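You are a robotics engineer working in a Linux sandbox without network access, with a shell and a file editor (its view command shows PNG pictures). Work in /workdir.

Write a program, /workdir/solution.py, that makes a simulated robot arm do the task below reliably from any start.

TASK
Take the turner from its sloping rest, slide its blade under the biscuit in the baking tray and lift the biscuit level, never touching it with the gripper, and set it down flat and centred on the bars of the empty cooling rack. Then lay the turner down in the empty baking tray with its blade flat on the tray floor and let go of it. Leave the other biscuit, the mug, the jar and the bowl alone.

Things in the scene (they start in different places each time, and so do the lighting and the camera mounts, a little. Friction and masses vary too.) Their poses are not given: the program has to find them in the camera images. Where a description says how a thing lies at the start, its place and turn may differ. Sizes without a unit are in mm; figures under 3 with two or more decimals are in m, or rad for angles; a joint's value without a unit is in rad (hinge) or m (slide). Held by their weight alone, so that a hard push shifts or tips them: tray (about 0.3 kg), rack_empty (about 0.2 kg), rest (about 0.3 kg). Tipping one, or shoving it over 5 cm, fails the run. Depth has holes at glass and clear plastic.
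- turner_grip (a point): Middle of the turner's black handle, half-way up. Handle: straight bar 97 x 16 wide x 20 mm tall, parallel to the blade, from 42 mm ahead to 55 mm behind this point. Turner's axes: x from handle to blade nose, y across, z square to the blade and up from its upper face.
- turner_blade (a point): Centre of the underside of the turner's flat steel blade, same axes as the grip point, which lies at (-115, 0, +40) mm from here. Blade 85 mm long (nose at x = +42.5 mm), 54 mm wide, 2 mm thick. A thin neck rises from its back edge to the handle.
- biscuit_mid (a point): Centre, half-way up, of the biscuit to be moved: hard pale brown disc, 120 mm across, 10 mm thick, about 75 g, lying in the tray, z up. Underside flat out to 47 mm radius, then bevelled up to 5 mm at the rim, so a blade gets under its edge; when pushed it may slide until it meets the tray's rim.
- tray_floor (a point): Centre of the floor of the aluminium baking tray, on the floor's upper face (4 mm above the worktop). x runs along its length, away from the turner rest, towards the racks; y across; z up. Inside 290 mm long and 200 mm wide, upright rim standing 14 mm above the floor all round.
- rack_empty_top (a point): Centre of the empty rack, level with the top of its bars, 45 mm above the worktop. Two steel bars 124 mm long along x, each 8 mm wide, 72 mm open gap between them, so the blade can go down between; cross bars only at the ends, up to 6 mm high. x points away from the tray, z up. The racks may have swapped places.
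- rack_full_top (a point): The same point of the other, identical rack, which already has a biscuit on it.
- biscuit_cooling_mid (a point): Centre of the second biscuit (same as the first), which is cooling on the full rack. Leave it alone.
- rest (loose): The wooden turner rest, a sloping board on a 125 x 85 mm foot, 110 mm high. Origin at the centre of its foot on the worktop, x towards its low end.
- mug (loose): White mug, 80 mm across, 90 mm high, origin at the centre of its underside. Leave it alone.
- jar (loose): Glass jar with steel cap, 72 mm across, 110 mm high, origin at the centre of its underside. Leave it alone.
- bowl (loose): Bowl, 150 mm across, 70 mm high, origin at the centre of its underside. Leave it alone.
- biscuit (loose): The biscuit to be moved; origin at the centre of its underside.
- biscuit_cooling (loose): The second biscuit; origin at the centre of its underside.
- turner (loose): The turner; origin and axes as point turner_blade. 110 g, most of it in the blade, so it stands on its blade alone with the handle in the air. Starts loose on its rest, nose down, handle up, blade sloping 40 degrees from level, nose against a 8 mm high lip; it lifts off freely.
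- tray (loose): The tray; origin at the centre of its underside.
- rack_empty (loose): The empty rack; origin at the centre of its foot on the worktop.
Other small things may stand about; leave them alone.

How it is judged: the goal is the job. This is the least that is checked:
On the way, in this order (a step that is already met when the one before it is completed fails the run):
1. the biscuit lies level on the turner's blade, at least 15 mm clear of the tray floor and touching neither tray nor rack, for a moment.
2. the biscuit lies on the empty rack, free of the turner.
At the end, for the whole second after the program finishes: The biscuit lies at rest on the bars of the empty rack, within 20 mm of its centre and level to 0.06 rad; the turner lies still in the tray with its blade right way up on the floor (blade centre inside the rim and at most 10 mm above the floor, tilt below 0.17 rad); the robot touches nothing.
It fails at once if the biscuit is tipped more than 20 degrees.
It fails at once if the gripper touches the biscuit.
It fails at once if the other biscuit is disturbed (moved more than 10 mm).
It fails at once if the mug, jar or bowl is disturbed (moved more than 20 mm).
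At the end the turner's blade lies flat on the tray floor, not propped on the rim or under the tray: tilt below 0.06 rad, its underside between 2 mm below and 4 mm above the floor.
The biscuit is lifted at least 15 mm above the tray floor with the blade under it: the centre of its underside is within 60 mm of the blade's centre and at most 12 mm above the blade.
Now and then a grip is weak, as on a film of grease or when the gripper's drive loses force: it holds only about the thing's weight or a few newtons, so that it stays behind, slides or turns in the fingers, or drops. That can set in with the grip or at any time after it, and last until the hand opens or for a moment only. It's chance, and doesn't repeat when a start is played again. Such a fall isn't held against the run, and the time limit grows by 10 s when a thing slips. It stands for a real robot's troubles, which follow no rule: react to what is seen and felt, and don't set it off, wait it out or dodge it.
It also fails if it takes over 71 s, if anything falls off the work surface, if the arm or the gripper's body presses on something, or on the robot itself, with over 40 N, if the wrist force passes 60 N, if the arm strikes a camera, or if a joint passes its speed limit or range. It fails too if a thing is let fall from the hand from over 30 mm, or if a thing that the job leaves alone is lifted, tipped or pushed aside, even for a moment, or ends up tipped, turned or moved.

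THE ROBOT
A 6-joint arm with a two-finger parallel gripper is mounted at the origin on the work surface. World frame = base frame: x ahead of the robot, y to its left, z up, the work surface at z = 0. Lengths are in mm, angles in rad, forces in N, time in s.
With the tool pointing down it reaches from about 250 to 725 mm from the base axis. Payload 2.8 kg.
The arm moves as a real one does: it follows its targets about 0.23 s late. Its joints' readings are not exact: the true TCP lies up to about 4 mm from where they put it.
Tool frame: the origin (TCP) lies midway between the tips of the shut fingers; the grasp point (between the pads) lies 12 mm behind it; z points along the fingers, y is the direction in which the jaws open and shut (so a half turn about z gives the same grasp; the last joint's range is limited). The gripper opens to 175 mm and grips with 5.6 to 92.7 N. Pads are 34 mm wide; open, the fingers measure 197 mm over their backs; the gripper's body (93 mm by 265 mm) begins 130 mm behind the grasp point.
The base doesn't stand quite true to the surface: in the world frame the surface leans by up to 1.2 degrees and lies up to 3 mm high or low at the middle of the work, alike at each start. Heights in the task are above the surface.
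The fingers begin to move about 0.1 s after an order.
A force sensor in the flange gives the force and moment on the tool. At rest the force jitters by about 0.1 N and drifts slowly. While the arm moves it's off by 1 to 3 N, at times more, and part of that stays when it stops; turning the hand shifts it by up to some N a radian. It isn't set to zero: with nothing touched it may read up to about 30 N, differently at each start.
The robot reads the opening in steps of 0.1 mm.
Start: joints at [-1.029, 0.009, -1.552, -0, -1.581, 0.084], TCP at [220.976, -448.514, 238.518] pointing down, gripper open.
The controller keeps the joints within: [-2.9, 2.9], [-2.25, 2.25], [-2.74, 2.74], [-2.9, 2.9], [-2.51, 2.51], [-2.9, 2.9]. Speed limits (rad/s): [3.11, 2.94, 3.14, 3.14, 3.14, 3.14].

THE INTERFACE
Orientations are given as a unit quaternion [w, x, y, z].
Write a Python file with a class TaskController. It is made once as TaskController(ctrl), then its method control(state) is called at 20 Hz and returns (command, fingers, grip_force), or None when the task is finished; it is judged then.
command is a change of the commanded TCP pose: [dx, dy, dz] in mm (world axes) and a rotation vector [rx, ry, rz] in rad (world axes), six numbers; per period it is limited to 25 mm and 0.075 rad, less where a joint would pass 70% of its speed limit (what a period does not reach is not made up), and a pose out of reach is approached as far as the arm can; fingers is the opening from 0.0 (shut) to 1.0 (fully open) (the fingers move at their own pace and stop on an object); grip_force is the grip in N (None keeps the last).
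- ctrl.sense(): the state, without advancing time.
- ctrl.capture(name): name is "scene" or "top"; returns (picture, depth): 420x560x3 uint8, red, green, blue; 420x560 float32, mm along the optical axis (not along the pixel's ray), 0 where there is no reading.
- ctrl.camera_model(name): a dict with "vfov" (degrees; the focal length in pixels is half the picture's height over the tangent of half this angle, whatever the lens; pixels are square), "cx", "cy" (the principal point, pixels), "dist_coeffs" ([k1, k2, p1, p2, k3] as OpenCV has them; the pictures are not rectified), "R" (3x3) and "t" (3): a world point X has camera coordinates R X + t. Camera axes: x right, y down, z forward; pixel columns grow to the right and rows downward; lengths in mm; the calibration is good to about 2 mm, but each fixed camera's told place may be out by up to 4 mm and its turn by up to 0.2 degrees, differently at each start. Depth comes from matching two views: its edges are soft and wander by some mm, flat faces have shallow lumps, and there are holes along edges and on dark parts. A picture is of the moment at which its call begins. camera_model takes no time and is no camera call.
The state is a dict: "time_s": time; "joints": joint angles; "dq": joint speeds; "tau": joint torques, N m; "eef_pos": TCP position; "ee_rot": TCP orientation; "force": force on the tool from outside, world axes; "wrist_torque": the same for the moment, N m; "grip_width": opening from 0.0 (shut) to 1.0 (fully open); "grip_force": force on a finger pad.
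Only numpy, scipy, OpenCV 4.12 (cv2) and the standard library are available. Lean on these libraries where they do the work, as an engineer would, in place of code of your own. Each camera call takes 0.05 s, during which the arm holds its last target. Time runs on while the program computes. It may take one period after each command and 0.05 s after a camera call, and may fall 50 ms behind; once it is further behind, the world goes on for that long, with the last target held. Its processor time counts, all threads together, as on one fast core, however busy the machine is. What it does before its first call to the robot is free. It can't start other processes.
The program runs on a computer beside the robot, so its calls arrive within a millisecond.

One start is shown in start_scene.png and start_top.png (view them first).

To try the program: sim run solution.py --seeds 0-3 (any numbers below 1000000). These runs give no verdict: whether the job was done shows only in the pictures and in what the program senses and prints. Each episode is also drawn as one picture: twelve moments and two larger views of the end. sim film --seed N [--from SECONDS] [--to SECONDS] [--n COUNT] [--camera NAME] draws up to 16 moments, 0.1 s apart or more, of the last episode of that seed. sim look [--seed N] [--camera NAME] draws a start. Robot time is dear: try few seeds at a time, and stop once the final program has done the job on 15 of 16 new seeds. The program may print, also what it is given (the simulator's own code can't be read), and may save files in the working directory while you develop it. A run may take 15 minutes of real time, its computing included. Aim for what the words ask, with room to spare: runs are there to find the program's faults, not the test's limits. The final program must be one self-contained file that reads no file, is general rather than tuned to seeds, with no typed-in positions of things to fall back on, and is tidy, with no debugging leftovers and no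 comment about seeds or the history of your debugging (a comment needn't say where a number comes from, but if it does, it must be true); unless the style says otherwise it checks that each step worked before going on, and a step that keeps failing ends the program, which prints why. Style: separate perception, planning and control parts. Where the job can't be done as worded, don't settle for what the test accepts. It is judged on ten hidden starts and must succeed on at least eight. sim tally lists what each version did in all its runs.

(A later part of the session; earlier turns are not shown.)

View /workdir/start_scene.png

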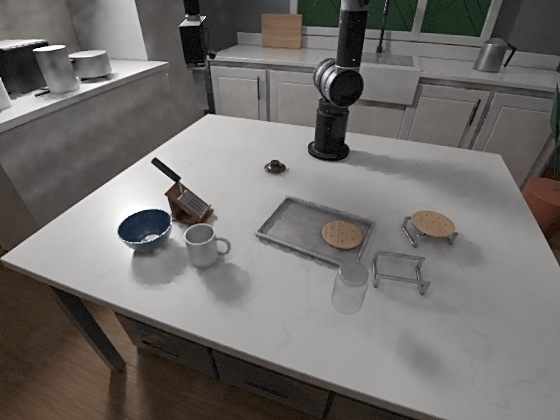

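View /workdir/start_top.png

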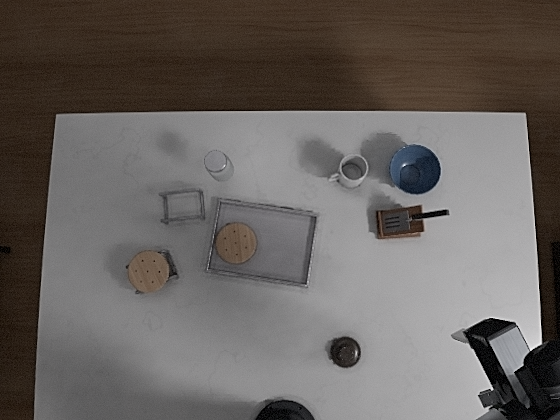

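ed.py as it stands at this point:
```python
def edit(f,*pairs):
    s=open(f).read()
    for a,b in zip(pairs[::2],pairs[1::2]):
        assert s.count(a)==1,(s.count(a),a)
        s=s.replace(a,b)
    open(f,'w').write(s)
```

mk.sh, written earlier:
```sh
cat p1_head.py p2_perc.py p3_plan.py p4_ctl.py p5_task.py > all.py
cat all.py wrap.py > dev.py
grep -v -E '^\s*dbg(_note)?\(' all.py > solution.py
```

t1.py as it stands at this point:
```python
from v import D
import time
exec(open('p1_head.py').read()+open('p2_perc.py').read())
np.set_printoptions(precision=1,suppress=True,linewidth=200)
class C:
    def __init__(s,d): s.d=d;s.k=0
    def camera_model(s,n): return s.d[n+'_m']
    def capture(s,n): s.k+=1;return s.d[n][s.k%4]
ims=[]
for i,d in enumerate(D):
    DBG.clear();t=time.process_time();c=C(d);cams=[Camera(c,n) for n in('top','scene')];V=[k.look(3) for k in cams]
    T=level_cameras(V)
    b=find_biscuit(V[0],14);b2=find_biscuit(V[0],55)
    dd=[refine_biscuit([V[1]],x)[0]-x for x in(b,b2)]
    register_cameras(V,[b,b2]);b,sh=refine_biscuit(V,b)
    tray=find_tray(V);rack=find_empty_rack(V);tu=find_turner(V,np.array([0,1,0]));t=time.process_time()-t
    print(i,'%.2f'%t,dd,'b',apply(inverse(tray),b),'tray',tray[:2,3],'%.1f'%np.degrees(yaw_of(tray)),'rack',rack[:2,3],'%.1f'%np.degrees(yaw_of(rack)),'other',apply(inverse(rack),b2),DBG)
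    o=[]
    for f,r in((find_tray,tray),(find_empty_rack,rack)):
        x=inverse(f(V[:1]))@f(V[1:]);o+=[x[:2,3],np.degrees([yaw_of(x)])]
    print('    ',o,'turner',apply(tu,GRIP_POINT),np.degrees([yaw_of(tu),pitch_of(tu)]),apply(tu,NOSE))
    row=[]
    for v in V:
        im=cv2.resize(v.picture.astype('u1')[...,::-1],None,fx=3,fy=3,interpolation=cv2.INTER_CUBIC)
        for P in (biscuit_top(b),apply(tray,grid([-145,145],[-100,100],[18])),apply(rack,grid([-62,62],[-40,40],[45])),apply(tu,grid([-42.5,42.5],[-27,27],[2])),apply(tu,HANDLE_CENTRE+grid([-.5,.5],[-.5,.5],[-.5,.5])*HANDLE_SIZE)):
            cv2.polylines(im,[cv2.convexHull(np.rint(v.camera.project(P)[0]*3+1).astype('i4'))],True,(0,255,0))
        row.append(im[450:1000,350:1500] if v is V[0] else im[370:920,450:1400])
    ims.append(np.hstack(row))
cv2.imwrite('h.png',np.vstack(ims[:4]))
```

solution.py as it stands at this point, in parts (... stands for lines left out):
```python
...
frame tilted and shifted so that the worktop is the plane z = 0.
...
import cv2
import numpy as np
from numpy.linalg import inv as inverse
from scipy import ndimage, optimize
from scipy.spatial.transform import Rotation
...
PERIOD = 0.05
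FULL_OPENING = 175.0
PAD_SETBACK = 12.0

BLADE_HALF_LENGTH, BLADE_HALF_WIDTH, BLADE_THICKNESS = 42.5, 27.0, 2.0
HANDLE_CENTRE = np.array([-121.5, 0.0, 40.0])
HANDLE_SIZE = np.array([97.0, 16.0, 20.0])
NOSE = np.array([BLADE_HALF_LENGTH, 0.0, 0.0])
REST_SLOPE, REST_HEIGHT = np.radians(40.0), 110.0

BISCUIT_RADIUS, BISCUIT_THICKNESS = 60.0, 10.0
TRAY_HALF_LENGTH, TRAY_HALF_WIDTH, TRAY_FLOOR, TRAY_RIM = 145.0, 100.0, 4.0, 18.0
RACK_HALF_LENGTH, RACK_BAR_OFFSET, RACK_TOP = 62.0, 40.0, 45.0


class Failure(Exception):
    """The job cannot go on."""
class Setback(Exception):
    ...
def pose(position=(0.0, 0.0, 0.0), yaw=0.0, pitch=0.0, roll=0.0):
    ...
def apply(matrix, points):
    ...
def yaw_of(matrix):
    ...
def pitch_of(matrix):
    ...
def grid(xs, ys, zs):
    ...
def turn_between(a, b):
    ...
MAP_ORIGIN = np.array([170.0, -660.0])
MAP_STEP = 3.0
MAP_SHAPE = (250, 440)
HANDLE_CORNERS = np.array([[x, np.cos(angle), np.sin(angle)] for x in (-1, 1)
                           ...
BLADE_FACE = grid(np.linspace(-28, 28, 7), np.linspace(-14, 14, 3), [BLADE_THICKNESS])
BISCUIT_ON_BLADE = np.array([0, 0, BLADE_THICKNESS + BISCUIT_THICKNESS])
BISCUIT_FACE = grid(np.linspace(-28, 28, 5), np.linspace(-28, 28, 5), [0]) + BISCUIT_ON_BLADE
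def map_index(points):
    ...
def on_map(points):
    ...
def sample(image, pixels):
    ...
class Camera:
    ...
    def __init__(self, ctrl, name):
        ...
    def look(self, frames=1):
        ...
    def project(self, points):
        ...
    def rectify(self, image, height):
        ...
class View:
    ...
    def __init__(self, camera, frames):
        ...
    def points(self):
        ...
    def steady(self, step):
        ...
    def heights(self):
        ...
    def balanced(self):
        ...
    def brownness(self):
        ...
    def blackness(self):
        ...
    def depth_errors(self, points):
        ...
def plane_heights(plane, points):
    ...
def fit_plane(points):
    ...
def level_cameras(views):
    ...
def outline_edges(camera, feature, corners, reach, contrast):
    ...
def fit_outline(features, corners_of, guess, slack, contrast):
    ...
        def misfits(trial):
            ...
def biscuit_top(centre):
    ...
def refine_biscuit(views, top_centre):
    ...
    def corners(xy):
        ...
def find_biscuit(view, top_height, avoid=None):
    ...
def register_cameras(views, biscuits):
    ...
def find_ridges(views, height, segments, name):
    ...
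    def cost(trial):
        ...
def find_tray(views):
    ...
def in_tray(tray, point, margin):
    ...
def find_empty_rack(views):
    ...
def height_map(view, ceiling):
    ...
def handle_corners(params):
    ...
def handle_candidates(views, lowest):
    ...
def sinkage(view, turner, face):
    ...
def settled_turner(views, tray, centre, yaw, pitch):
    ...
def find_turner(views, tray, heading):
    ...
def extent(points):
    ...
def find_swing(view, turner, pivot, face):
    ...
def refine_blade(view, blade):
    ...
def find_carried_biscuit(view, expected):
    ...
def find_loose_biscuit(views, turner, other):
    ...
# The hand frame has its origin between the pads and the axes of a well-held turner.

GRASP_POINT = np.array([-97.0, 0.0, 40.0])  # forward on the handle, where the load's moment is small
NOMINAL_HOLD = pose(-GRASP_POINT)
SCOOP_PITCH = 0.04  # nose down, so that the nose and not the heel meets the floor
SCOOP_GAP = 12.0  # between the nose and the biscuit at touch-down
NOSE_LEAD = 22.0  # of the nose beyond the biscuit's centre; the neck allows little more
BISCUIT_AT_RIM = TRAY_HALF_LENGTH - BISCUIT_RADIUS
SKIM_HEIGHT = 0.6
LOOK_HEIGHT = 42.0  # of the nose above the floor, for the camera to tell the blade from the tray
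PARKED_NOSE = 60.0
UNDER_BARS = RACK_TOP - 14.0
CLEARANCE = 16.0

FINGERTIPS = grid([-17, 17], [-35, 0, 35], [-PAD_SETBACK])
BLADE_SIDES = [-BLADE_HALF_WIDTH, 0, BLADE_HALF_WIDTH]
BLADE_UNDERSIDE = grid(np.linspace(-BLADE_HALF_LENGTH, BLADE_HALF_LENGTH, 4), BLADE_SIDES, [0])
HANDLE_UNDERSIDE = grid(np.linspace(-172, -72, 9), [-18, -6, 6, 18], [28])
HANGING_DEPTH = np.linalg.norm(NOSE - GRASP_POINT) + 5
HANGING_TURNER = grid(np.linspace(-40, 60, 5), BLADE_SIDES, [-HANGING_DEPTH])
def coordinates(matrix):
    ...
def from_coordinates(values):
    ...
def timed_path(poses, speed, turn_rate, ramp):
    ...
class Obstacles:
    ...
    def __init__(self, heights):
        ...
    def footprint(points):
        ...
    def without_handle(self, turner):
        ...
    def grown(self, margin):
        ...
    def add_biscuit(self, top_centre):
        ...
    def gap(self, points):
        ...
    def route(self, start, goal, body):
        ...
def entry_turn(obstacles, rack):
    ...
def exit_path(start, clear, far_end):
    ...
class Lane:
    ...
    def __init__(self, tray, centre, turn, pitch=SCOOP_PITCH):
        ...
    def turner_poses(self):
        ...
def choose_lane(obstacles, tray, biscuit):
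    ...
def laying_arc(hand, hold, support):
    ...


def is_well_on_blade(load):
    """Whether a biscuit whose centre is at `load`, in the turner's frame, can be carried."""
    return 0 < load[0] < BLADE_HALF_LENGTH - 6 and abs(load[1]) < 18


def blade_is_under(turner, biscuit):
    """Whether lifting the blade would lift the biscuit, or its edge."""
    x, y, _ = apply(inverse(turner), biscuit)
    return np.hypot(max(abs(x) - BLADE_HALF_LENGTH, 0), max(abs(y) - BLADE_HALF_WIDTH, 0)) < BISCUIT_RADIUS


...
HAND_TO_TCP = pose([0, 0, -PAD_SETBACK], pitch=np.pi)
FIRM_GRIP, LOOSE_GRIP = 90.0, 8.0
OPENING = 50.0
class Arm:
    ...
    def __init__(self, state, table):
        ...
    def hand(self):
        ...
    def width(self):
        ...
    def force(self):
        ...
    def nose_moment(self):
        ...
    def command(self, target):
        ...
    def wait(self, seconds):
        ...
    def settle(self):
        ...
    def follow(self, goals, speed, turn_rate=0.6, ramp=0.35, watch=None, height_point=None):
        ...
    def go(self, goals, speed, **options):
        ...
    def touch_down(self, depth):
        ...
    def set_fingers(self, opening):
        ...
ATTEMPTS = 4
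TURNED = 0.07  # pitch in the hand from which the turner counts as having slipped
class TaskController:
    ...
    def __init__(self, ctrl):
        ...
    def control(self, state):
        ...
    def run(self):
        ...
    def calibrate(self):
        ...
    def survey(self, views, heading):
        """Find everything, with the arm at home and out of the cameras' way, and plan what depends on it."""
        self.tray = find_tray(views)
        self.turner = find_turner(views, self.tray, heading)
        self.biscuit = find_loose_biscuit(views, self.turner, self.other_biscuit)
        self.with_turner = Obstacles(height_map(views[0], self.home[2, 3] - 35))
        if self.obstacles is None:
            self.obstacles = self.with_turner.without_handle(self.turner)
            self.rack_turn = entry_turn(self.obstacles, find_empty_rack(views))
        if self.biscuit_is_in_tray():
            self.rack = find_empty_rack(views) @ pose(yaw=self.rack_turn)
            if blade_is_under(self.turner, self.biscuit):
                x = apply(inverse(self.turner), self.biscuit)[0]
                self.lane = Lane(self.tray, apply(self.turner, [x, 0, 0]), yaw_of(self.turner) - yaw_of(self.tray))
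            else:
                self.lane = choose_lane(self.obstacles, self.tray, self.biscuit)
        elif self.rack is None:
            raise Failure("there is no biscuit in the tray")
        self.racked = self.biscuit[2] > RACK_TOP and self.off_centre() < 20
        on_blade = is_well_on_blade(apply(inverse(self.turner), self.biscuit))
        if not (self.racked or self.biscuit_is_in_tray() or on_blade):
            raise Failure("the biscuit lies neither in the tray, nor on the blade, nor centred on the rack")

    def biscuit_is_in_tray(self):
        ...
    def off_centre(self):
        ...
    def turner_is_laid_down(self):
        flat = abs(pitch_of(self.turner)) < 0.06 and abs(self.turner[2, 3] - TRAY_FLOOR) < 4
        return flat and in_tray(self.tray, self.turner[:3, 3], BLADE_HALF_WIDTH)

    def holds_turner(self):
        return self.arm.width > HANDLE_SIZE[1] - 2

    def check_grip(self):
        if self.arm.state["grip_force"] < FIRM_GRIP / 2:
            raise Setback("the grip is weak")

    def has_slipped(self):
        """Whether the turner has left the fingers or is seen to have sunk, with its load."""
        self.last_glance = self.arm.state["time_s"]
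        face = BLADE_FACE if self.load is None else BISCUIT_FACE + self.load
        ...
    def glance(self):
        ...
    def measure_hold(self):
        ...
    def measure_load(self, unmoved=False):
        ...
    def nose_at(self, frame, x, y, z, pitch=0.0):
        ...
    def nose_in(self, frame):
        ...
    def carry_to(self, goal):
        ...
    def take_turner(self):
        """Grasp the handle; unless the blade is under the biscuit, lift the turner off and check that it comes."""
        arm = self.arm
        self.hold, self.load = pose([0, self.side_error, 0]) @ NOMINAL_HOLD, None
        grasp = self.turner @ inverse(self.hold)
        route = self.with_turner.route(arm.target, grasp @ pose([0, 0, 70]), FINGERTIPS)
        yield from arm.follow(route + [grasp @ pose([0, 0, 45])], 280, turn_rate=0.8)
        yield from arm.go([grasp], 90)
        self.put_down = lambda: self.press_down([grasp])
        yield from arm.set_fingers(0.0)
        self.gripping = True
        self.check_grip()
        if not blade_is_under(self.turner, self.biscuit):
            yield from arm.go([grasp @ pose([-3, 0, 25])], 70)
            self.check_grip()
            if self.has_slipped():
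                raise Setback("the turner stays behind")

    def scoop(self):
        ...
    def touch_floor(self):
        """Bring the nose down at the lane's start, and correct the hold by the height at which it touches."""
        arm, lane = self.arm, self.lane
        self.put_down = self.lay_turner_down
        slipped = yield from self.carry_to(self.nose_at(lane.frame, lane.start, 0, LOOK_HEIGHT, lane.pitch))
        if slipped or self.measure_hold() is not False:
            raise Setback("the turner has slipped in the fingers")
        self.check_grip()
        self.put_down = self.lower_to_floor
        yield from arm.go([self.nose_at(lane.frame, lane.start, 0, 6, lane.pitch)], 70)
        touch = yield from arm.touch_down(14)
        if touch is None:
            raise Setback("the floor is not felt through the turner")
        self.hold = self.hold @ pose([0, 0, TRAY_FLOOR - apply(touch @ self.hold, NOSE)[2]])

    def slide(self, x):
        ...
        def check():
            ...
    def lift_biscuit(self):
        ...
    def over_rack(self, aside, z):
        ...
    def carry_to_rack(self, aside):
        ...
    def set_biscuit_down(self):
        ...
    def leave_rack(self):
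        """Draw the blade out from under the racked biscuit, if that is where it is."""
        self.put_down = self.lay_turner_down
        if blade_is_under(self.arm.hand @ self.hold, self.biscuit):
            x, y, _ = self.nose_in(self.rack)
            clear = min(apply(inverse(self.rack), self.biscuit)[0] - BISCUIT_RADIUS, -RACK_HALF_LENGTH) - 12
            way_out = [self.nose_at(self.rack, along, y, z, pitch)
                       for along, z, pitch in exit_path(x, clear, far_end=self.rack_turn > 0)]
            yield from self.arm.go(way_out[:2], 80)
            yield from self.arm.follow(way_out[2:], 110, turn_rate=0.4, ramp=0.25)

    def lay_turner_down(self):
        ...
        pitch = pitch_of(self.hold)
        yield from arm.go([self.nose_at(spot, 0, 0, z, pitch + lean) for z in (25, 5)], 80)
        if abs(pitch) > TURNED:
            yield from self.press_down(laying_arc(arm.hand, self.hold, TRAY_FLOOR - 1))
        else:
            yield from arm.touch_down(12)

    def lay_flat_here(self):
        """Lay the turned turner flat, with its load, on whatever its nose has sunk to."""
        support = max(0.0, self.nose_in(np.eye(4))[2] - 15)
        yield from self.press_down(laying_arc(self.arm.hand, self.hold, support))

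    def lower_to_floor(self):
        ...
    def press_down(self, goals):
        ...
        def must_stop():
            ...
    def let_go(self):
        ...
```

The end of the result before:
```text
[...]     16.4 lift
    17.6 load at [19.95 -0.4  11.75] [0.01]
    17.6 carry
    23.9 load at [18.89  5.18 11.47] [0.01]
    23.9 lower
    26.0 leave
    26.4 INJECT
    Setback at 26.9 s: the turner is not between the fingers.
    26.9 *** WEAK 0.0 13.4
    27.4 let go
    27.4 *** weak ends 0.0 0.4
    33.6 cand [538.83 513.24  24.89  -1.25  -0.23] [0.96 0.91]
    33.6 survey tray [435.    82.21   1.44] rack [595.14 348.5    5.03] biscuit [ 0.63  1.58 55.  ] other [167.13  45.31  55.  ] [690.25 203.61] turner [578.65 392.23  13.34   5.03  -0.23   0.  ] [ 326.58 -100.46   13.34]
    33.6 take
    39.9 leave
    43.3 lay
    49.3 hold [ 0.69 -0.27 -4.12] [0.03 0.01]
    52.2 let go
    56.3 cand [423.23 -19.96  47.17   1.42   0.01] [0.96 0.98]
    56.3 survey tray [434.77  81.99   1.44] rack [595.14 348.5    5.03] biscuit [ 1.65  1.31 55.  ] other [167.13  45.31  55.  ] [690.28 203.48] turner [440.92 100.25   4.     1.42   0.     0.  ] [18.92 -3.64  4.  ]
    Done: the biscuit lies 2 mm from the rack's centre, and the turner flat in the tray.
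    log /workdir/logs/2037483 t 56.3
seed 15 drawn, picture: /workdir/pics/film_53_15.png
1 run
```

```bash
cd /workdir; python3 - <<'E'
from ed import edit
s=open('p3_plan.py').read()
a=s.index('def blade_is_under')
s=s[:a]+'''def overlap(turner, biscuit):
    """How far the blade would have to be drawn back to be out from under the biscuit; negative if it is out."""
    x, y, _ = apply(inverse(turner), biscuit)
    aside = max(abs(y) - BLADE_HALF_WIDTH, 0)
    if aside > BISCUIT_RADIUS:
        return -np.inf
    return BLADE_HALF_LENGTH + np.sqrt(BISCUIT_RADIUS ** 2 - aside ** 2) - abs(x)


def blade_is_under(turner, biscuit):
    """Whether the blade reaches beyond the biscuit's bevel."""
    return overlap(turner, biscuit) > BISCUIT_BEVEL


'''
open('p3_plan.py','w').write(s)
edit('p1_head.py','BISCUIT_RADIUS, BISCUIT_THICKNESS = 60.0, 10.0','BISCUIT_RADIUS, BISCUIT_THICKNESS, BISCUIT_BEVEL = 60.0, 10.0, 13.0')
edit('p3_plan.py','abs(load[1]) < 18','abs(load[1]) < MOST_ASIDE','BISCUIT_AT_RIM =',"MOST_ASIDE = 18.0  # of the biscuit from the blade's middle\nBISCUIT_AT_RIM =")
edit('p5_task.py','''                x = apply(inverse(self.turner), self.biscuit)[0]
''','''                x, y, _ = apply(inverse(self.turner), self.biscuit)
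                if abs(y) > MOST_ASIDE:
                    raise Failure("the blade lies askew under the biscuit")
''',
'''            yield from arm.go([grasp @ pose([-3, 0, 25])], 70)
''','''            back = max(0.0, overlap(self.turner, self.biscuit) + 8)
            yield from arm.go([grasp @ pose([-back, 0, 0]), grasp @ pose([-back - 3, 0, 25])], 70)
''',
'''        if blade_is_under(self.arm.hand @ self.hold, self.biscuit):''','''        if overlap(self.arm.hand @ self.hold, self.biscuit) > 0:''',
'''    def check_grip(self):
        if self.arm.state["grip_force"] < FIRM_GRIP / 2:
''','''    def grip_is_weak(self):
        return self.arm.state["grip_force"] < FIRM_GRIP / 2

    def check_grip(self):
        if self.grip_is_weak():
''',
'''        self.put_down = self.lay_turner_down
        slipped =''','''        self.put_down = self.put_back_or_in_tray
        slipped =''',
'''    def lay_flat_here(self):''','''    def put_back_or_in_tray(self):
        """Put the bare turner back where it was taken if that is near and the grip too weak for the way to the tray."""
        grasp = self.turner @ inverse(self.hold)
        if self.grip_is_weak() and np.linalg.norm((self.arm.hand - grasp)[:3, 3]) < 40:
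            return self.press_down([grasp])
        return self.lay_turner_down()

    def lay_flat_here(self):''')
E
sh mk.sh; awk 'length>120{print FILENAME": "FNR": "length}' solution.py; python3 -m pyflakes solution.py 2>&1 | head; cat solution.py
```

```text
"""Move a biscuit from a baking tray to a cooling rack with a turner.

The file has four parts: perception, planning, control and the task sequence.
Lengths are in mm. Poses are 4x4 matrices in the table frame, which is the base
frame tilted and shifted so that the worktop is the plane z = 0.
"""
import cv2
import numpy as np
from numpy.linalg import inv as inverse
from scipy import ndimage, optimize
from scipy.spatial.transform import Rotation

cv2.setNumThreads(1)

PERIOD = 0.05
FULL_OPENING = 175.0
PAD_SETBACK = 12.0

BLADE_HALF_LENGTH, BLADE_HALF_WIDTH, BLADE_THICKNESS = 42.5, 27.0, 2.0
HANDLE_CENTRE = np.array([-121.5, 0.0, 40.0])
HANDLE_SIZE = np.array([97.0, 16.0, 20.0])
NOSE = np.array([BLADE_HALF_LENGTH, 0.0, 0.0])
REST_SLOPE, REST_HEIGHT = np.radians(40.0), 110.0

BISCUIT_RADIUS, BISCUIT_THICKNESS, BISCUIT_BEVEL = 60.0, 10.0, 13.0
TRAY_HALF_LENGTH, TRAY_HALF_WIDTH, TRAY_FLOOR, TRAY_RIM = 145.0, 100.0, 4.0, 18.0
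RACK_HALF_LENGTH, RACK_BAR_OFFSET, RACK_TOP = 62.0, 40.0, 45.0


class Failure(Exception):
    """The job cannot go on."""


class Setback(Exception):
    """A step did not work; the turner is to be put down and taken anew."""


def pose(position=(0.0, 0.0, 0.0), yaw=0.0, pitch=0.0, roll=0.0):
    """A pose from a position and angles; a positive pitch lowers the x axis."""
    matrix = np.eye(4)
    matrix[:3, :3] = Rotation.from_euler("ZYX", [yaw, pitch, roll]).as_matrix()
    matrix[:3, 3] = position
    return matrix


def apply(matrix, points):
    return np.asarray(points) @ matrix[:3, :3].T + matrix[:3, 3]


def yaw_of(matrix):
    return np.arctan2(-matrix[0, 1], matrix[1, 1])


def pitch_of(matrix):
    return np.arctan2(-matrix[2, 0], matrix[2, 2])


def grid(xs, ys, zs):
    return np.stack(np.meshgrid(xs, ys, zs), -1).reshape(-1, 3).astype(float)


def turn_between(a, b):
    """The smallest rotation that takes direction a to direction b."""
    return Rotation.align_vectors([b], [a])[0].as_matrix()


# ---------------------------------------------------------------- perception

MAP_ORIGIN = np.array([170.0, -660.0])
MAP_STEP = 3.0
MAP_SHAPE = (250, 440)

HANDLE_CORNERS = np.array([[x, np.cos(angle), np.sin(angle)] for x in (-1, 1)
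                           for angle in np.radians(np.arange(0, 360, 30))]) * HANDLE_SIZE / 2
BLADE_FACE = grid(np.linspace(-28, 28, 7), np.linspace(-14, 14, 3), [BLADE_THICKNESS])
BISCUIT_ON_BLADE = np.array([0, 0, BLADE_THICKNESS + BISCUIT_THICKNESS])
BISCUIT_FACE = grid(np.linspace(-28, 28, 5), np.linspace(-28, 28, 5), [0]) + BISCUIT_ON_BLADE


def map_index(points):
    return ((np.asarray(points)[..., :2] - MAP_ORIGIN) / MAP_STEP).T


def on_map(points):
    cells = (points[..., :2] - MAP_ORIGIN) / MAP_STEP
    return np.all((cells >= 0) & (cells <= np.array(MAP_SHAPE) - 1), axis=-1)


def sample(image, pixels):
    """Bilinear samples of an image at (column, row) positions."""
    return ndimage.map_coordinates(image, [pixels[..., 1], pixels[..., 0]], order=1, mode="nearest")


class Camera:
    """A fixed RGB-D camera; `pose` maps its axes to the frame in use."""

    def __init__(self, ctrl, name):
        self.ctrl, self.name = ctrl, name
        model = ctrl.camera_model(name)
        height, width = 420, 560
        focal = height / 2 / np.tan(np.radians(model["vfov"]) / 2)
        self.matrix = np.array([[focal, 0, model["cx"]], [0, focal, model["cy"]], [0, 0, 1]])
        self.distortion = np.asarray(model["dist_coeffs"], float)
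        pixels = np.stack(np.meshgrid(np.arange(width), np.arange(height)), -1).astype(np.float32)
        rays = cv2.undistortPoints(pixels.reshape(-1, 1, 2), self.matrix, self.distortion)
        self.rays = np.dstack([rays.reshape(height, width, 2), np.ones((height, width), np.float32)])
        self.pose = np.eye(4)
        self.pose[:3, :3] = np.transpose(model["R"])
        self.pose[:3, 3] = -self.pose[:3, :3] @ model["t"]
        self.white = np.ones(3, np.float32)

    def look(self, frames=1):
        return View(self, [self.ctrl.capture(self.name) for _ in range(frames)])

    def project(self, points):
        """Pixels and depths of points."""
        local = (points - self.pose[:3, 3]) @ self.pose[:3, :3]
        zero = np.zeros(3)
        return cv2.projectPoints(local, zero, zero, self.matrix, self.distortion)[0][:, 0], local[:, 2]

    def rectify(self, image, height):
        """The image as it falls on the map's grid at the given height."""
        cell_to_point = np.array([[0, MAP_STEP, MAP_ORIGIN[0]], [MAP_STEP, 0, MAP_ORIGIN[1]],
                                  [0, 0, height], [0, 0, 1]])
        homography = inverse(self.pose)[:3] @ cell_to_point
        maps = cv2.initUndistortRectifyMap(self.matrix, self.distortion, inverse(homography),
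                                           np.eye(3), MAP_SHAPE[::-1], cv2.CV_32FC1)
        return cv2.remap(image.astype(np.float32), *maps, cv2.INTER_LINEAR)


class View:
    """The mean of some pictures from one camera."""

    def __init__(self, camera, frames):
        self.camera = camera
        self.picture = sum(picture.astype(np.float32) for picture, _ in frames) / len(frames)
        readings = sum((depth > 0).astype(np.float32) for _, depth in frames)
        self.valid = readings > 0
        self.depth = sum(depth for _, depth in frames) / np.maximum(readings, 1)

    def points(self):
        local = self.camera.rays * self.depth[..., None]
        return cv2.transform(local, self.camera.pose[:3])

    def steady(self, step):
        """Pixels that have a reading and lie on no depth edge greater than `step`."""
        return self.valid & (cv2.morphologyEx(self.depth, cv2.MORPH_GRADIENT, np.ones((2, 2), np.uint8)) < step)

    def heights(self):
        """Height per pixel, with holes filled from their neighbours."""
        heights = np.where(self.valid, self.points()[..., 2], 0).astype(np.float32)
        weight = cv2.blur(self.valid.astype(np.float32), (3, 3))
        return np.where(self.valid, heights, cv2.blur(heights, (3, 3)) / np.maximum(weight, 0.1))

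    def balanced(self):
        """Red, green and blue as shares of the worktop's."""
        return cv2.split(self.picture / self.camera.white)

    def brownness(self):
        red, green, blue = self.balanced()
        return (red - blue) / (red + green + blue + 0.3)

    def blackness(self):
        red, _, blue = self.balanced()
        return -np.sqrt(np.maximum(red, blue) + np.abs(red - blue) + 0.1)

    def depth_errors(self, points):
        """How far behind each point the seen surface is; NaN where nothing is read."""
        pixels, depths = self.camera.project(points)
        columns, rows = np.clip(np.rint(pixels), 0, np.array(self.depth.shape[::-1]) - 1).astype(int).T
        return np.where(self.valid[rows, columns], self.depth[rows, columns] - depths, np.nan)


def plane_heights(plane, points):
    return points[..., :2] @ plane[:2] + plane[2]


def fit_plane(points):
    """(a, b, c) of the gently sloping plane z = a x + b y + c that most of the points share."""
    design = np.c_[points[:, :2], np.ones(len(points))]
    plane = np.array([0, 0, np.median(points[:, 2])])
    for tolerance in (10, 6, 4, 3.5):
        inliers = np.abs(design @ plane - points[:, 2]) < tolerance
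        plane = np.linalg.lstsq(design[inliers], points[inliers, 2], rcond=None)[0]
    return plane


def level_cameras(views):
    """Fit the worktop, move the cameras to the table frame and return that frame's pose."""
    planes = []
    for view in views:
        points = view.points()[::3, ::3]
        near = view.valid[::3, ::3] & on_map(points) & (np.abs(points[..., 2]) < 25)
        points = points[near].astype(float)
        plane = fit_plane(points)
        inliers = np.abs(plane_heights(plane, points) - points[:, 2]) < 3
        view.camera.white = np.median(view.picture[::3, ::3][near][inliers], axis=0)
        normal = np.array([-plane[0], -plane[1], 1.0])
        planes.append((normal / np.linalg.norm(normal), points[inliers].mean(axis=0)))
    table = np.eye(4)
    table[:3, :3] = turn_between([0, 0, 1], np.mean([normal for normal, _ in planes], axis=0))
    table[2, 3] = np.mean([point @ table[:3, 2] for _, point in planes]) / table[2, 2]
    for view, (normal, point) in zip(views, planes):
        camera = view.camera
        altitude = (camera.pose[:3, 3] - point) @ normal
        camera.pose[:3, :3] = turn_between(normal, table[:3, 2]) @ camera.pose[:3, :3]
        camera.pose = inverse(table) @ camera.pose
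        camera.pose[2, 3] = altitude
    return table


def outline_edges(camera, feature, corners, reach, contrast):
    """Search across the outline of a convex body for places where `feature` drops.

    Returns, for each edge found, the weights that mix the corners into the
    outline point, the pixel found and the outward normal; and the share found.
    """
    pixels, _ = camera.project(corners)
    hull = cv2.convexHull(pixels.astype(np.float32), returnPoints=False).ravel()
    weights, normals = [], []
    for a, b in zip(hull, np.roll(hull, -1)):
        side = pixels[b] - pixels[a]
        length = np.linalg.norm(side)
        count = int(round(length / 1.5))
        for step in range(count):
            mix = np.zeros(len(corners))
            mix[b] = (step + 0.5) / count
            mix[a] = 1 - mix[b]
            weights.append(mix)
            normals.append([side[1] / length, -side[0] / length])
    weights, normals = np.array(weights), np.array(normals)
    offsets = np.arange(-reach, reach + 0.01, 0.25)
    centres = weights @ pixels
    lines = centres[:, None] + offsets[:, None] * normals[:, None]
    drop = sample(feature, lines - 0.8 * normals[:, None]) - sample(feature, lines + 0.8 * normals[:, None])
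    best = drop.argmax(axis=1)
    found = (drop.max(axis=1) > contrast) & (best > 0) & (best < len(offsets) - 1)
    edges = centres + offsets[best, None] * normals
    return weights[found], edges[found], normals[found], found.mean()


def fit_outline(features, corners_of, guess, slack, contrast):
    """Fit the parameters of a convex body to its outline in (camera, feature image) pairs.

    `slack` says how far each parameter may well be from the guess.
    Returns the parameters and, per camera, the share of the outline that fits.
    """
    guess = np.array(guess, float)
    params = guess
    for reach in (4.0, 3.0, 2.0):
        edges = [outline_edges(camera, image, corners_of(params), reach, contrast) for camera, image in features]

        def misfits(trial):
            corners = corners_of(trial)
            return [np.sum((weights @ camera.project(corners)[0] - pixels) * normals, axis=1)
                    for (camera, _), (weights, pixels, normals, _) in zip(features, edges)]

        params = optimize.least_squares(lambda trial: np.concatenate(misfits(trial) + [(trial - guess) / slack]),
                                        params, x_scale=slack, loss="soft_l1", f_scale=0.5, max_nfev=4).x
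    shares = [edge[3] * np.sum(np.abs(misfit) < 1.2) / max(len(misfit), 1)
              for edge, misfit in zip(edges, misfits(params))]
    return params, shares


def biscuit_top(centre):
    angles = np.linspace(0, 2 * np.pi, 32, endpoint=False)
    rim = BISCUIT_RADIUS * np.c_[np.cos(angles), np.sin(angles), np.zeros(len(angles))]
    return rim + centre


def refine_biscuit(views, top_centre):
    """Centre of the upper face of a level biscuit of known height, and the share of its rim seen."""
    def corners(xy):
        rim = biscuit_top([*xy, top_centre[2]])
        return np.vstack([rim, rim - [0, 0, BISCUIT_THICKNESS / 2]])

    features = [(view.camera, view.brownness()) for view in views]
    xy, shares = fit_outline(features, corners, top_centre[:2], np.array([30.0, 30.0]), 0.01)
    return np.array([*xy, top_centre[2]]), max(shares)


def find_biscuit(view, top_height, avoid=None):
    """Centre of the upper face of a biscuit that lies at the given height, or None."""
    likely = (np.abs(view.heights() - top_height) < 7) * np.where(view.brownness() > 0.04, 1.0, 0.75)
    size = 2 * int(BISCUIT_RADIUS / MAP_STEP) + 1
    disc = cv2.getStructuringElement(cv2.MORPH_ELLIPSE, (size, size)).astype(np.float32)
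    likely = np.pad(view.camera.rectify(likely, top_height), size // 2)
    cover = cv2.matchTemplate(likely, disc / disc.sum(), cv2.TM_CCORR)
    places = np.moveaxis(np.indices(MAP_SHAPE), 0, -1) * MAP_STEP + MAP_ORIGIN
    if avoid is not None:
        cover[np.linalg.norm(places - avoid[:2], axis=-1) < 1.5 * BISCUIT_RADIUS] = 0
    if cover.max() < 0.55:
        return None
    place = places[np.unravel_index(cover.argmax(), MAP_SHAPE)]
    return refine_biscuit([view], [*place, top_height])[0]


def register_cameras(views, biscuits):
    """Shift the cameras sideways until they agree on where the biscuits are."""
    fits = [[refine_biscuit([view], biscuit) for view in views] for biscuit in biscuits]
    places = [[place for place, _ in fit] for fit in fits if min(share for _, share in fit) > 0.6]
    if places:
        seen = np.mean(places, axis=0)
        for view, place in zip(views, seen):
            view.camera.pose[:3, 3] += seen.mean(axis=0) - place


def find_ridges(views, height, segments, name):
    """Pose of a thing whose thin top edges, `segments`, stand at `height`.

    The thing looks the same after a half turn; its x axis is given leftwards (+y).
    """
    maps = []
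    for view in views:
        heights = view.heights()
        raised = np.clip(np.minimum(heights, 3 * height - 1.6 * heights) / height, 0, 1)
        raised = view.camera.rectify(raised, height - 2)
        maps.append(cv2.GaussianBlur(raised, (0, 0), 0.8) - cv2.GaussianBlur(raised, (0, 0), 3.0))
    ridges = np.mean(maps, axis=0)
    model = np.vstack([np.linspace([*a, 0], [*b, 0], int(np.hypot(*np.subtract(b, a)) / 2)) for a, b in segments])
    step = 2 * MAP_STEP
    radius = int(np.linalg.norm(model, axis=1).max() / step) + 2
    coarse = np.pad(cv2.pyrDown(ridges), radius)
    trials = []
    for yaw in np.pi / 2 + np.radians(np.arange(-48, 49, 3)):
        kernel = np.zeros((2 * radius + 1,) * 2, np.float32)
        cells = np.rint(apply(pose(yaw=yaw), model)[:, :2] / step).astype(int) + radius
        np.add.at(kernel, tuple(cells.T), 1 / len(model))
        scores = cv2.matchTemplate(coarse, kernel, cv2.TM_CCORR)
        cell = np.unravel_index(scores.argmax(), scores.shape)
        trials.append((scores.max(), *(MAP_ORIGIN + step * np.array(cell)), yaw))

    def cost(trial):
        points = apply(pose([*trial[:2], 0], trial[2]), model)
        return -ndimage.map_coordinates(ridges, map_index(points), order=1).mean()

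    guess = np.array(max(trials)[1:])
    simplex = guess + np.vstack([np.zeros(3), np.diag([2.0, 2.0, 0.02])])
    fit = optimize.minimize(cost, guess, method="Nelder-Mead", options={"initial_simplex": simplex, "xatol": 0.02})
    if -fit.fun < 0.1:
        raise Failure(f"the {name} is not to be seen")
    return pose([*fit.x[:2], 0], fit.x[2])
< truncated lines 343-874 >
... = self.biscuit[2] > RACK_TOP and self.off_centre() < 20
        on_blade = is_well_on_blade(apply(inverse(self.turner), self.biscuit))
        if not (self.racked or self.biscuit_is_in_tray() or on_blade):
            raise Failure("the biscuit lies neither in the tray, nor on the blade, nor centred on the rack")

    def biscuit_is_in_tray(self):
        return self.biscuit[2] < RACK_TOP and in_tray(self.tray, self.biscuit, BISCUIT_RADIUS - 10)

    def off_centre(self):
        return np.linalg.norm(self.biscuit[:2] - self.rack[:2, 3])

    def turner_is_laid_down(self):
        flat = abs(pitch_of(self.turner)) < 0.06 and abs(self.turner[2, 3] - TRAY_FLOOR) < 4
        return flat and in_tray(self.tray, self.turner[:3, 3], BLADE_HALF_WIDTH)

    def holds_turner(self):
        return self.arm.width > HANDLE_SIZE[1] - 2

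    def grip_is_weak(self):
        return self.arm.state["grip_force"] < FIRM_GRIP / 2

    def check_grip(self):
        if self.grip_is_weak():
            raise Setback("the grip is weak")

    def has_slipped(self):
        """Whether the turner has left the fingers or is seen to have sunk, with its load."""
        self.last_glance = self.arm.state["time_s"]
        face = BLADE_FACE if self.load is None else BISCUIT_FACE + self.load
        return not self.holds_turner() or sinkage(self.scene.look(), self.arm.hand @ self.hold, face) > 11

    def glance(self):
        """`has_slipped` for use on the move, where each picture costs a period."""
        due = self.arm.state["time_s"] - self.last_glance > 0.17
        return self.has_slipped() if due else not self.holds_turner()

    def measure_hold(self):
        """Measure how the bare turner lies in the hand. Returns whether it has turned, or None if it is not seen."""
        hand, view = self.arm.hand, self.scene.look(3)
        blade = find_swing(view, hand @ NOMINAL_HOLD, GRASP_POINT, BLADE_FACE)
        if blade is None:
            return None
        seen = inverse(hand) @ refine_blade(view, blade)
        swing = np.arctan2(-seen[2, 3], seen[0, 3]) - np.arctan2(GRASP_POINT[2], -GRASP_POINT[0])
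        pitch = (swing + pitch_of(seen)) / 2
        if abs(pitch) > TURNED:
            self.hold = pose(seen[:3, 3], pitch=pitch)
            return True
        self.hold, self.side_error = pose(seen[:3, 3]), seen[1, 3]
        return False

    def measure_load(self, unmoved=False):
        """Measure the biscuit's place on the blade, and correct the hold by the biscuit's slope and height.

        A biscuit taken to be `unmoved` on the blade shows instead where the blade under it is.
        Returns how far the blade is below where it was thought to be.
        """
        hand, view = self.arm.hand, self.scene.look(3)
        expected = hand @ self.hold
        turner = expected
        if sinkage(view, expected, BISCUIT_FACE + self.load) > 7:
            turner = find_swing(view, expected, GRASP_POINT, BISCUIT_FACE + self.load)
        found = None if turner is None else find_carried_biscuit(view, turner @ pose(self.load + BISCUIT_ON_BLADE))
        if found is None or abs(found[1]) > 0.2:
            self.load = None
            raise Setback("the biscuit is not on the blade")
        centre, slope = apply(inverse(turner), found[0]), found[1]
        shift = centre * [1, 1, 0] - self.load
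        if unmoved and turner is expected and np.linalg.norm(shift) < 20:
            turner, centre = turner @ pose(shift), centre - shift
        self.load = centre * [1, 1, 0]
        if abs(slope) > 0.045 or abs(centre[2] - BISCUIT_ON_BLADE[2]) > 4:
            turner = turner @ pose(centre, pitch=slope) @ pose(-self.load - BISCUIT_ON_BLADE)
        self.hold = inverse(hand) @ turner
        return apply(expected, self.load)[2] - apply(turner, self.load)[2]

    # Moving the turner

    def nose_at(self, frame, x, y, z, pitch=0.0):
        """The hand's pose for the nose at a place in the given frame."""
        return frame @ pose([x, y, z], pitch=pitch) @ pose(-NOSE) @ inverse(self.hold)

    def nose_in(self, frame):
        return apply(inverse(frame) @ self.arm.hand @ self.hold, NOSE)

    def carry_to(self, goal):
        """Carry the turner, level, to the hand pose `goal`. Stops, and returns True, if it slips."""
        body = [BLADE_UNDERSIDE, HANDLE_UNDERSIDE] + ([] if self.load is None else [biscuit_top(self.load)])
        level = pose(self.arm.target[:3, 3], yaw_of(self.arm.target), pitch_of(goal))
        route = [level] + self.obstacles.route(level, goal, apply(self.hold, np.vstack(body)))
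        return (yield from self.arm.go(route, 180, turn_rate=0.7, ramp=0.45, watch=self.glance))

    def take_turner(self):
        """Grasp the handle; unless the blade is under the biscuit, lift the turner off and check that it comes."""
        arm = self.arm
        self.hold, self.load = pose([0, self.side_error, 0]) @ NOMINAL_HOLD, None
        grasp = self.turner @ inverse(self.hold)
        route = self.with_turner.route(arm.target, grasp @ pose([0, 0, 70]), FINGERTIPS)
        yield from arm.follow(route + [grasp @ pose([0, 0, 45])], 280, turn_rate=0.8)
        yield from arm.go([grasp], 90)
        self.put_down = lambda: self.press_down([grasp])
        yield from arm.set_fingers(0.0)
        self.gripping = True
        self.check_grip()
        if not blade_is_under(self.turner, self.biscuit):
            back = max(0.0, overlap(self.turner, self.biscuit) + 8)
            yield from arm.go([grasp @ pose([-back, 0, 0]), grasp @ pose([-back - 3, 0, 25])], 70)
            self.check_grip()
            if self.has_slipped():
                raise Setback("the turner stays behind")

    def scoop(self):
        """Slide the blade under the biscuit, which comes to rest against the far rim."""
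        lane = self.lane
        if blade_is_under(self.turner, self.biscuit):
            self.hold = self.hold @ pose([0, 0, -self.nose_in(lane.frame)[2]])
        else:
            yield from self.touch_floor()
        self.put_down = self.lower_to_floor
        yield from self.slide(max(self.nose_in(lane.frame)[0], lane.halfway))
        at_rim = lane.frame @ pose([lane.rim, 0, 0] + BISCUIT_ON_BLADE)
        found = find_carried_biscuit(self.scene.look(3), at_rim)
        shove = 0.0 if found is None else apply(inverse(at_rim), found[0])[0]
        if shove > 15:
            yield from self.slide(lane.halfway - 20)
            raise Setback("the blade pushes the biscuit and does not go under it")
        shove = max(0.0, shove - 3)
        yield from self.slide(lane.rim + shove + NOSE_LEAD)
        self.check_grip()
        self.biscuit = apply(at_rim, [shove, 0, 0])

    def touch_floor(self):
        """Bring the nose down at the lane's start, and correct the hold by the height at which it touches."""
        arm, lane = self.arm, self.lane
        self.put_down = self.put_back_or_in_tray
        slipped = yield from self.carry_to(self.nose_at(lane.frame, lane.start, 0, LOOK_HEIGHT, lane.pitch))
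        if slipped or self.measure_hold() is not False:
            raise Setback("the turner has slipped in the fingers")
        self.check_grip()
        self.put_down = self.lower_to_floor
        yield from arm.go([self.nose_at(lane.frame, lane.start, 0, 6, lane.pitch)], 70)
        touch = yield from arm.touch_down(14)
        if touch is None:
            raise Setback("the floor is not felt through the turner")
        self.hold = self.hold @ pose([0, 0, TRAY_FLOOR - apply(touch @ self.hold, NOSE)[2]])

    def slide(self, x):
        """Move the nose along the lane, just off the floor."""
        arm, frame = self.arm, self.lane.frame
        pitch = max(SCOOP_PITCH, pitch_of(arm.target @ self.hold))
        here = self.nose_at(frame, self.nose_in(frame)[0], 0, SKIM_HEIGHT, pitch)
        yield from arm.follow([here], 30, turn_rate=0.15, ramp=PERIOD)
        free = arm.force

        def check():
            self.check_grip()
            if np.linalg.norm((arm.force - free)[:2]) > 10:
                raise Setback("the blade jams")

        yield from arm.go([self.nose_at(frame, x, 0, SKIM_HEIGHT, SCOOP_PITCH)], 40, ramp=0.25,
                          height_point=apply(self.hold, NOSE), watch=check)

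    def lift_biscuit(self):
        """Back the biscuit off the rim, lift it, and check that it lies well on the blade."""
        turner = self.arm.hand @ self.hold
        self.load = apply(inverse(turner), self.biscuit) * [1, 1, 0]
        nose = pose(apply(turner, NOSE), yaw_of(turner))
        lift = self.biscuit[2] - BISCUIT_THICKNESS + 22 - nose[2, 3]
        yield from self.arm.go([self.nose_at(nose, -4, 0, 2, pitch_of(turner)), self.nose_at(nose, -8, 0, lift)],
                               40, ramp=0.25)
        self.check_grip()
        if self.measure_load() > 11:
            raise Setback("the turner has turned under the biscuit")
        if not is_well_on_blade(self.load):
            raise Setback("the biscuit is not well on the blade")

    def over_rack(self, aside, z):
        """The hand's pose that centres the biscuit, with a shift across that leaves the blade room between the bars."""
        x, y, _ = NOSE - self.load
        return self.nose_at(self.rack, x, aside + np.clip(y / 4, -3, 3), z)

    def carry_to_rack(self, aside):
        """Carry the biscuit to just above the rack, levelling the blade again if it turns on the way."""
        for _ in range(4):
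            slipped = yield from self.carry_to(self.over_rack(aside, RACK_TOP + CLEARANCE))
            sunk = self.measure_load(unmoved=not slipped)
            if not is_well_on_blade(self.load):
                raise Setback("the biscuit has slid on the blade")
            if not slipped and abs(sunk) < 4 and abs(pitch_of(self.arm.hand @ self.hold)) < 0.045:
                return
            self.check_grip()
            if abs(pitch_of(self.hold)) > 0.7:
                break
        raise Setback("the turner keeps turning under the biscuit")

    def set_biscuit_down(self):
        """Lower the blade between the bars, trying a little to either side if it lands on one."""
        arm = self.arm
        self.put_down = lambda: self.lay_turner_down() if self.load is None else self.lay_flat_here()
        for aside in (0, 7, -7):
            yield from self.carry_to_rack(aside)
            free = arm.nose_moment
            way_down = [self.over_rack(aside, z) for z in (RACK_TOP + 10, UNDER_BARS)]
            blocked = yield from arm.go(way_down, 25, ramp=0.25, watch=lambda: arm.nose_moment - free > 0.4)
            if not blocked:
                self.load, self.racked = None, True
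                self.biscuit = apply(self.rack, [0, 0, RACK_TOP + BISCUIT_THICKNESS])
                self.obstacles.add_biscuit(self.biscuit)
                return
            yield from arm.go([self.over_rack(aside, RACK_TOP + CLEARANCE)], 40)
            self.measure_load()
        raise Failure("the blade does not go down between the bars")

    def leave_rack(self):
        """Draw the blade out from under the racked biscuit, if that is where it is."""
        self.put_down = self.lay_turner_down
        if overlap(self.arm.hand @ self.hold, self.biscuit) > 0:
            x, y, _ = self.nose_in(self.rack)
            clear = min(apply(inverse(self.rack), self.biscuit)[0] - BISCUIT_RADIUS, -RACK_HALF_LENGTH) - 12
            way_out = [self.nose_at(self.rack, along, y, z, pitch)
                       for along, z, pitch in exit_path(x, clear, far_end=self.rack_turn > 0)]
            yield from self.arm.go(way_out[:2], 80)
            yield from self.arm.follow(way_out[2:], 110, turn_rate=0.4, ramp=0.25)

    def lay_turner_down(self):
        """Lay the bare turner flat in the tray, however it lies in the hand; at the lane's start if work is left."""
        arm = self.arm
        if self.racked:
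            spot, lean = self.tray @ pose([PARKED_NOSE, 0, TRAY_FLOOR]), 0.0
        else:
            spot, lean = self.lane.frame @ pose([self.lane.start, 0, 0]), self.lane.pitch - SCOOP_PITCH
        hanging = abs(pitch_of(self.hold)) > 0.2 or self.has_slipped()
        if not hanging:
            hanging = yield from self.carry_to(self.nose_at(spot, 0, 0, LOOK_HEIGHT, lean))
            hanging = hanging or self.measure_hold() is None
        if hanging and self.holds_turner():
            above = spot @ pose([-40, 0, 30 + HANGING_DEPTH])
            yield from arm.go(self.obstacles.route(arm.target, above, HANGING_TURNER), 150, ramp=0.5,
                              watch=lambda: not self.holds_turner())
            if self.measure_hold() is None and self.holds_turner():
                raise Failure("the turner is in the hand but not to be seen")
        if not self.holds_turner():
            return
        pitch = pitch_of(self.hold)
        yield from arm.go([self.nose_at(spot, 0, 0, z, pitch + lean) for z in (25, 5)], 80)
        if abs(pitch) > TURNED:
            yield from self.press_down(laying_arc(arm.hand, self.hold, TRAY_FLOOR - 1))
        else:
            yield from arm.touch_down(12)

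    def put_back_or_in_tray(self):
        """Put the bare turner back where it was taken if that is near and the grip too weak for the way to the tray."""
        grasp = self.turner @ inverse(self.hold)
        if self.grip_is_weak() and np.linalg.norm((self.arm.hand - grasp)[:3, 3]) < 40:
            return self.press_down([grasp])
        return self.lay_turner_down()

    def lay_flat_here(self):
        """Lay the turned turner flat, with its load, on whatever its nose has sunk to."""
        support = max(0.0, self.nose_in(np.eye(4))[2] - 15)
        yield from self.press_down(laying_arc(self.arm.hand, self.hold, support))

    def lower_to_floor(self):
        """Lower the hand to where the blade lies flat on the tray's floor."""
        hand = self.arm.hand
        yield from self.press_down([pose([*hand[:2, 3], TRAY_FLOOR + GRASP_POINT[2]], yaw_of(hand))])

    def press_down(self, goals):
        """Move the turner on to a support, loosening the grip to let it turn if it resists."""
        arm = self.arm
        free_force, free_moment = arm.force, arm.nose_moment

        def must_stop():
            push = np.linalg.norm(arm.force - free_force)
            if push > 5 or arm.nose_moment - free_moment > 0.35:
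                arm.grip = LOOSE_GRIP
            return push > 25 or not self.holds_turner()

        stopped = yield from arm.follow(goals[:1], 25, ramp=0.15, watch=must_stop)
        if not stopped:
            yield from arm.follow(goals, 70, watch=must_stop)
        yield from arm.settle()

    def let_go(self):
        """Open the fingers, back them out and go home."""
        arm, self.gripping = self.arm, False
        yield from arm.set_fingers(OPENING)
        out = arm.target @ pose([0, 0, 70])
        yield from arm.follow([out], 150)
        yield from arm.go(self.obstacles.route(out, self.home, FINGERTIPS), 300, turn_rate=0.8)
```

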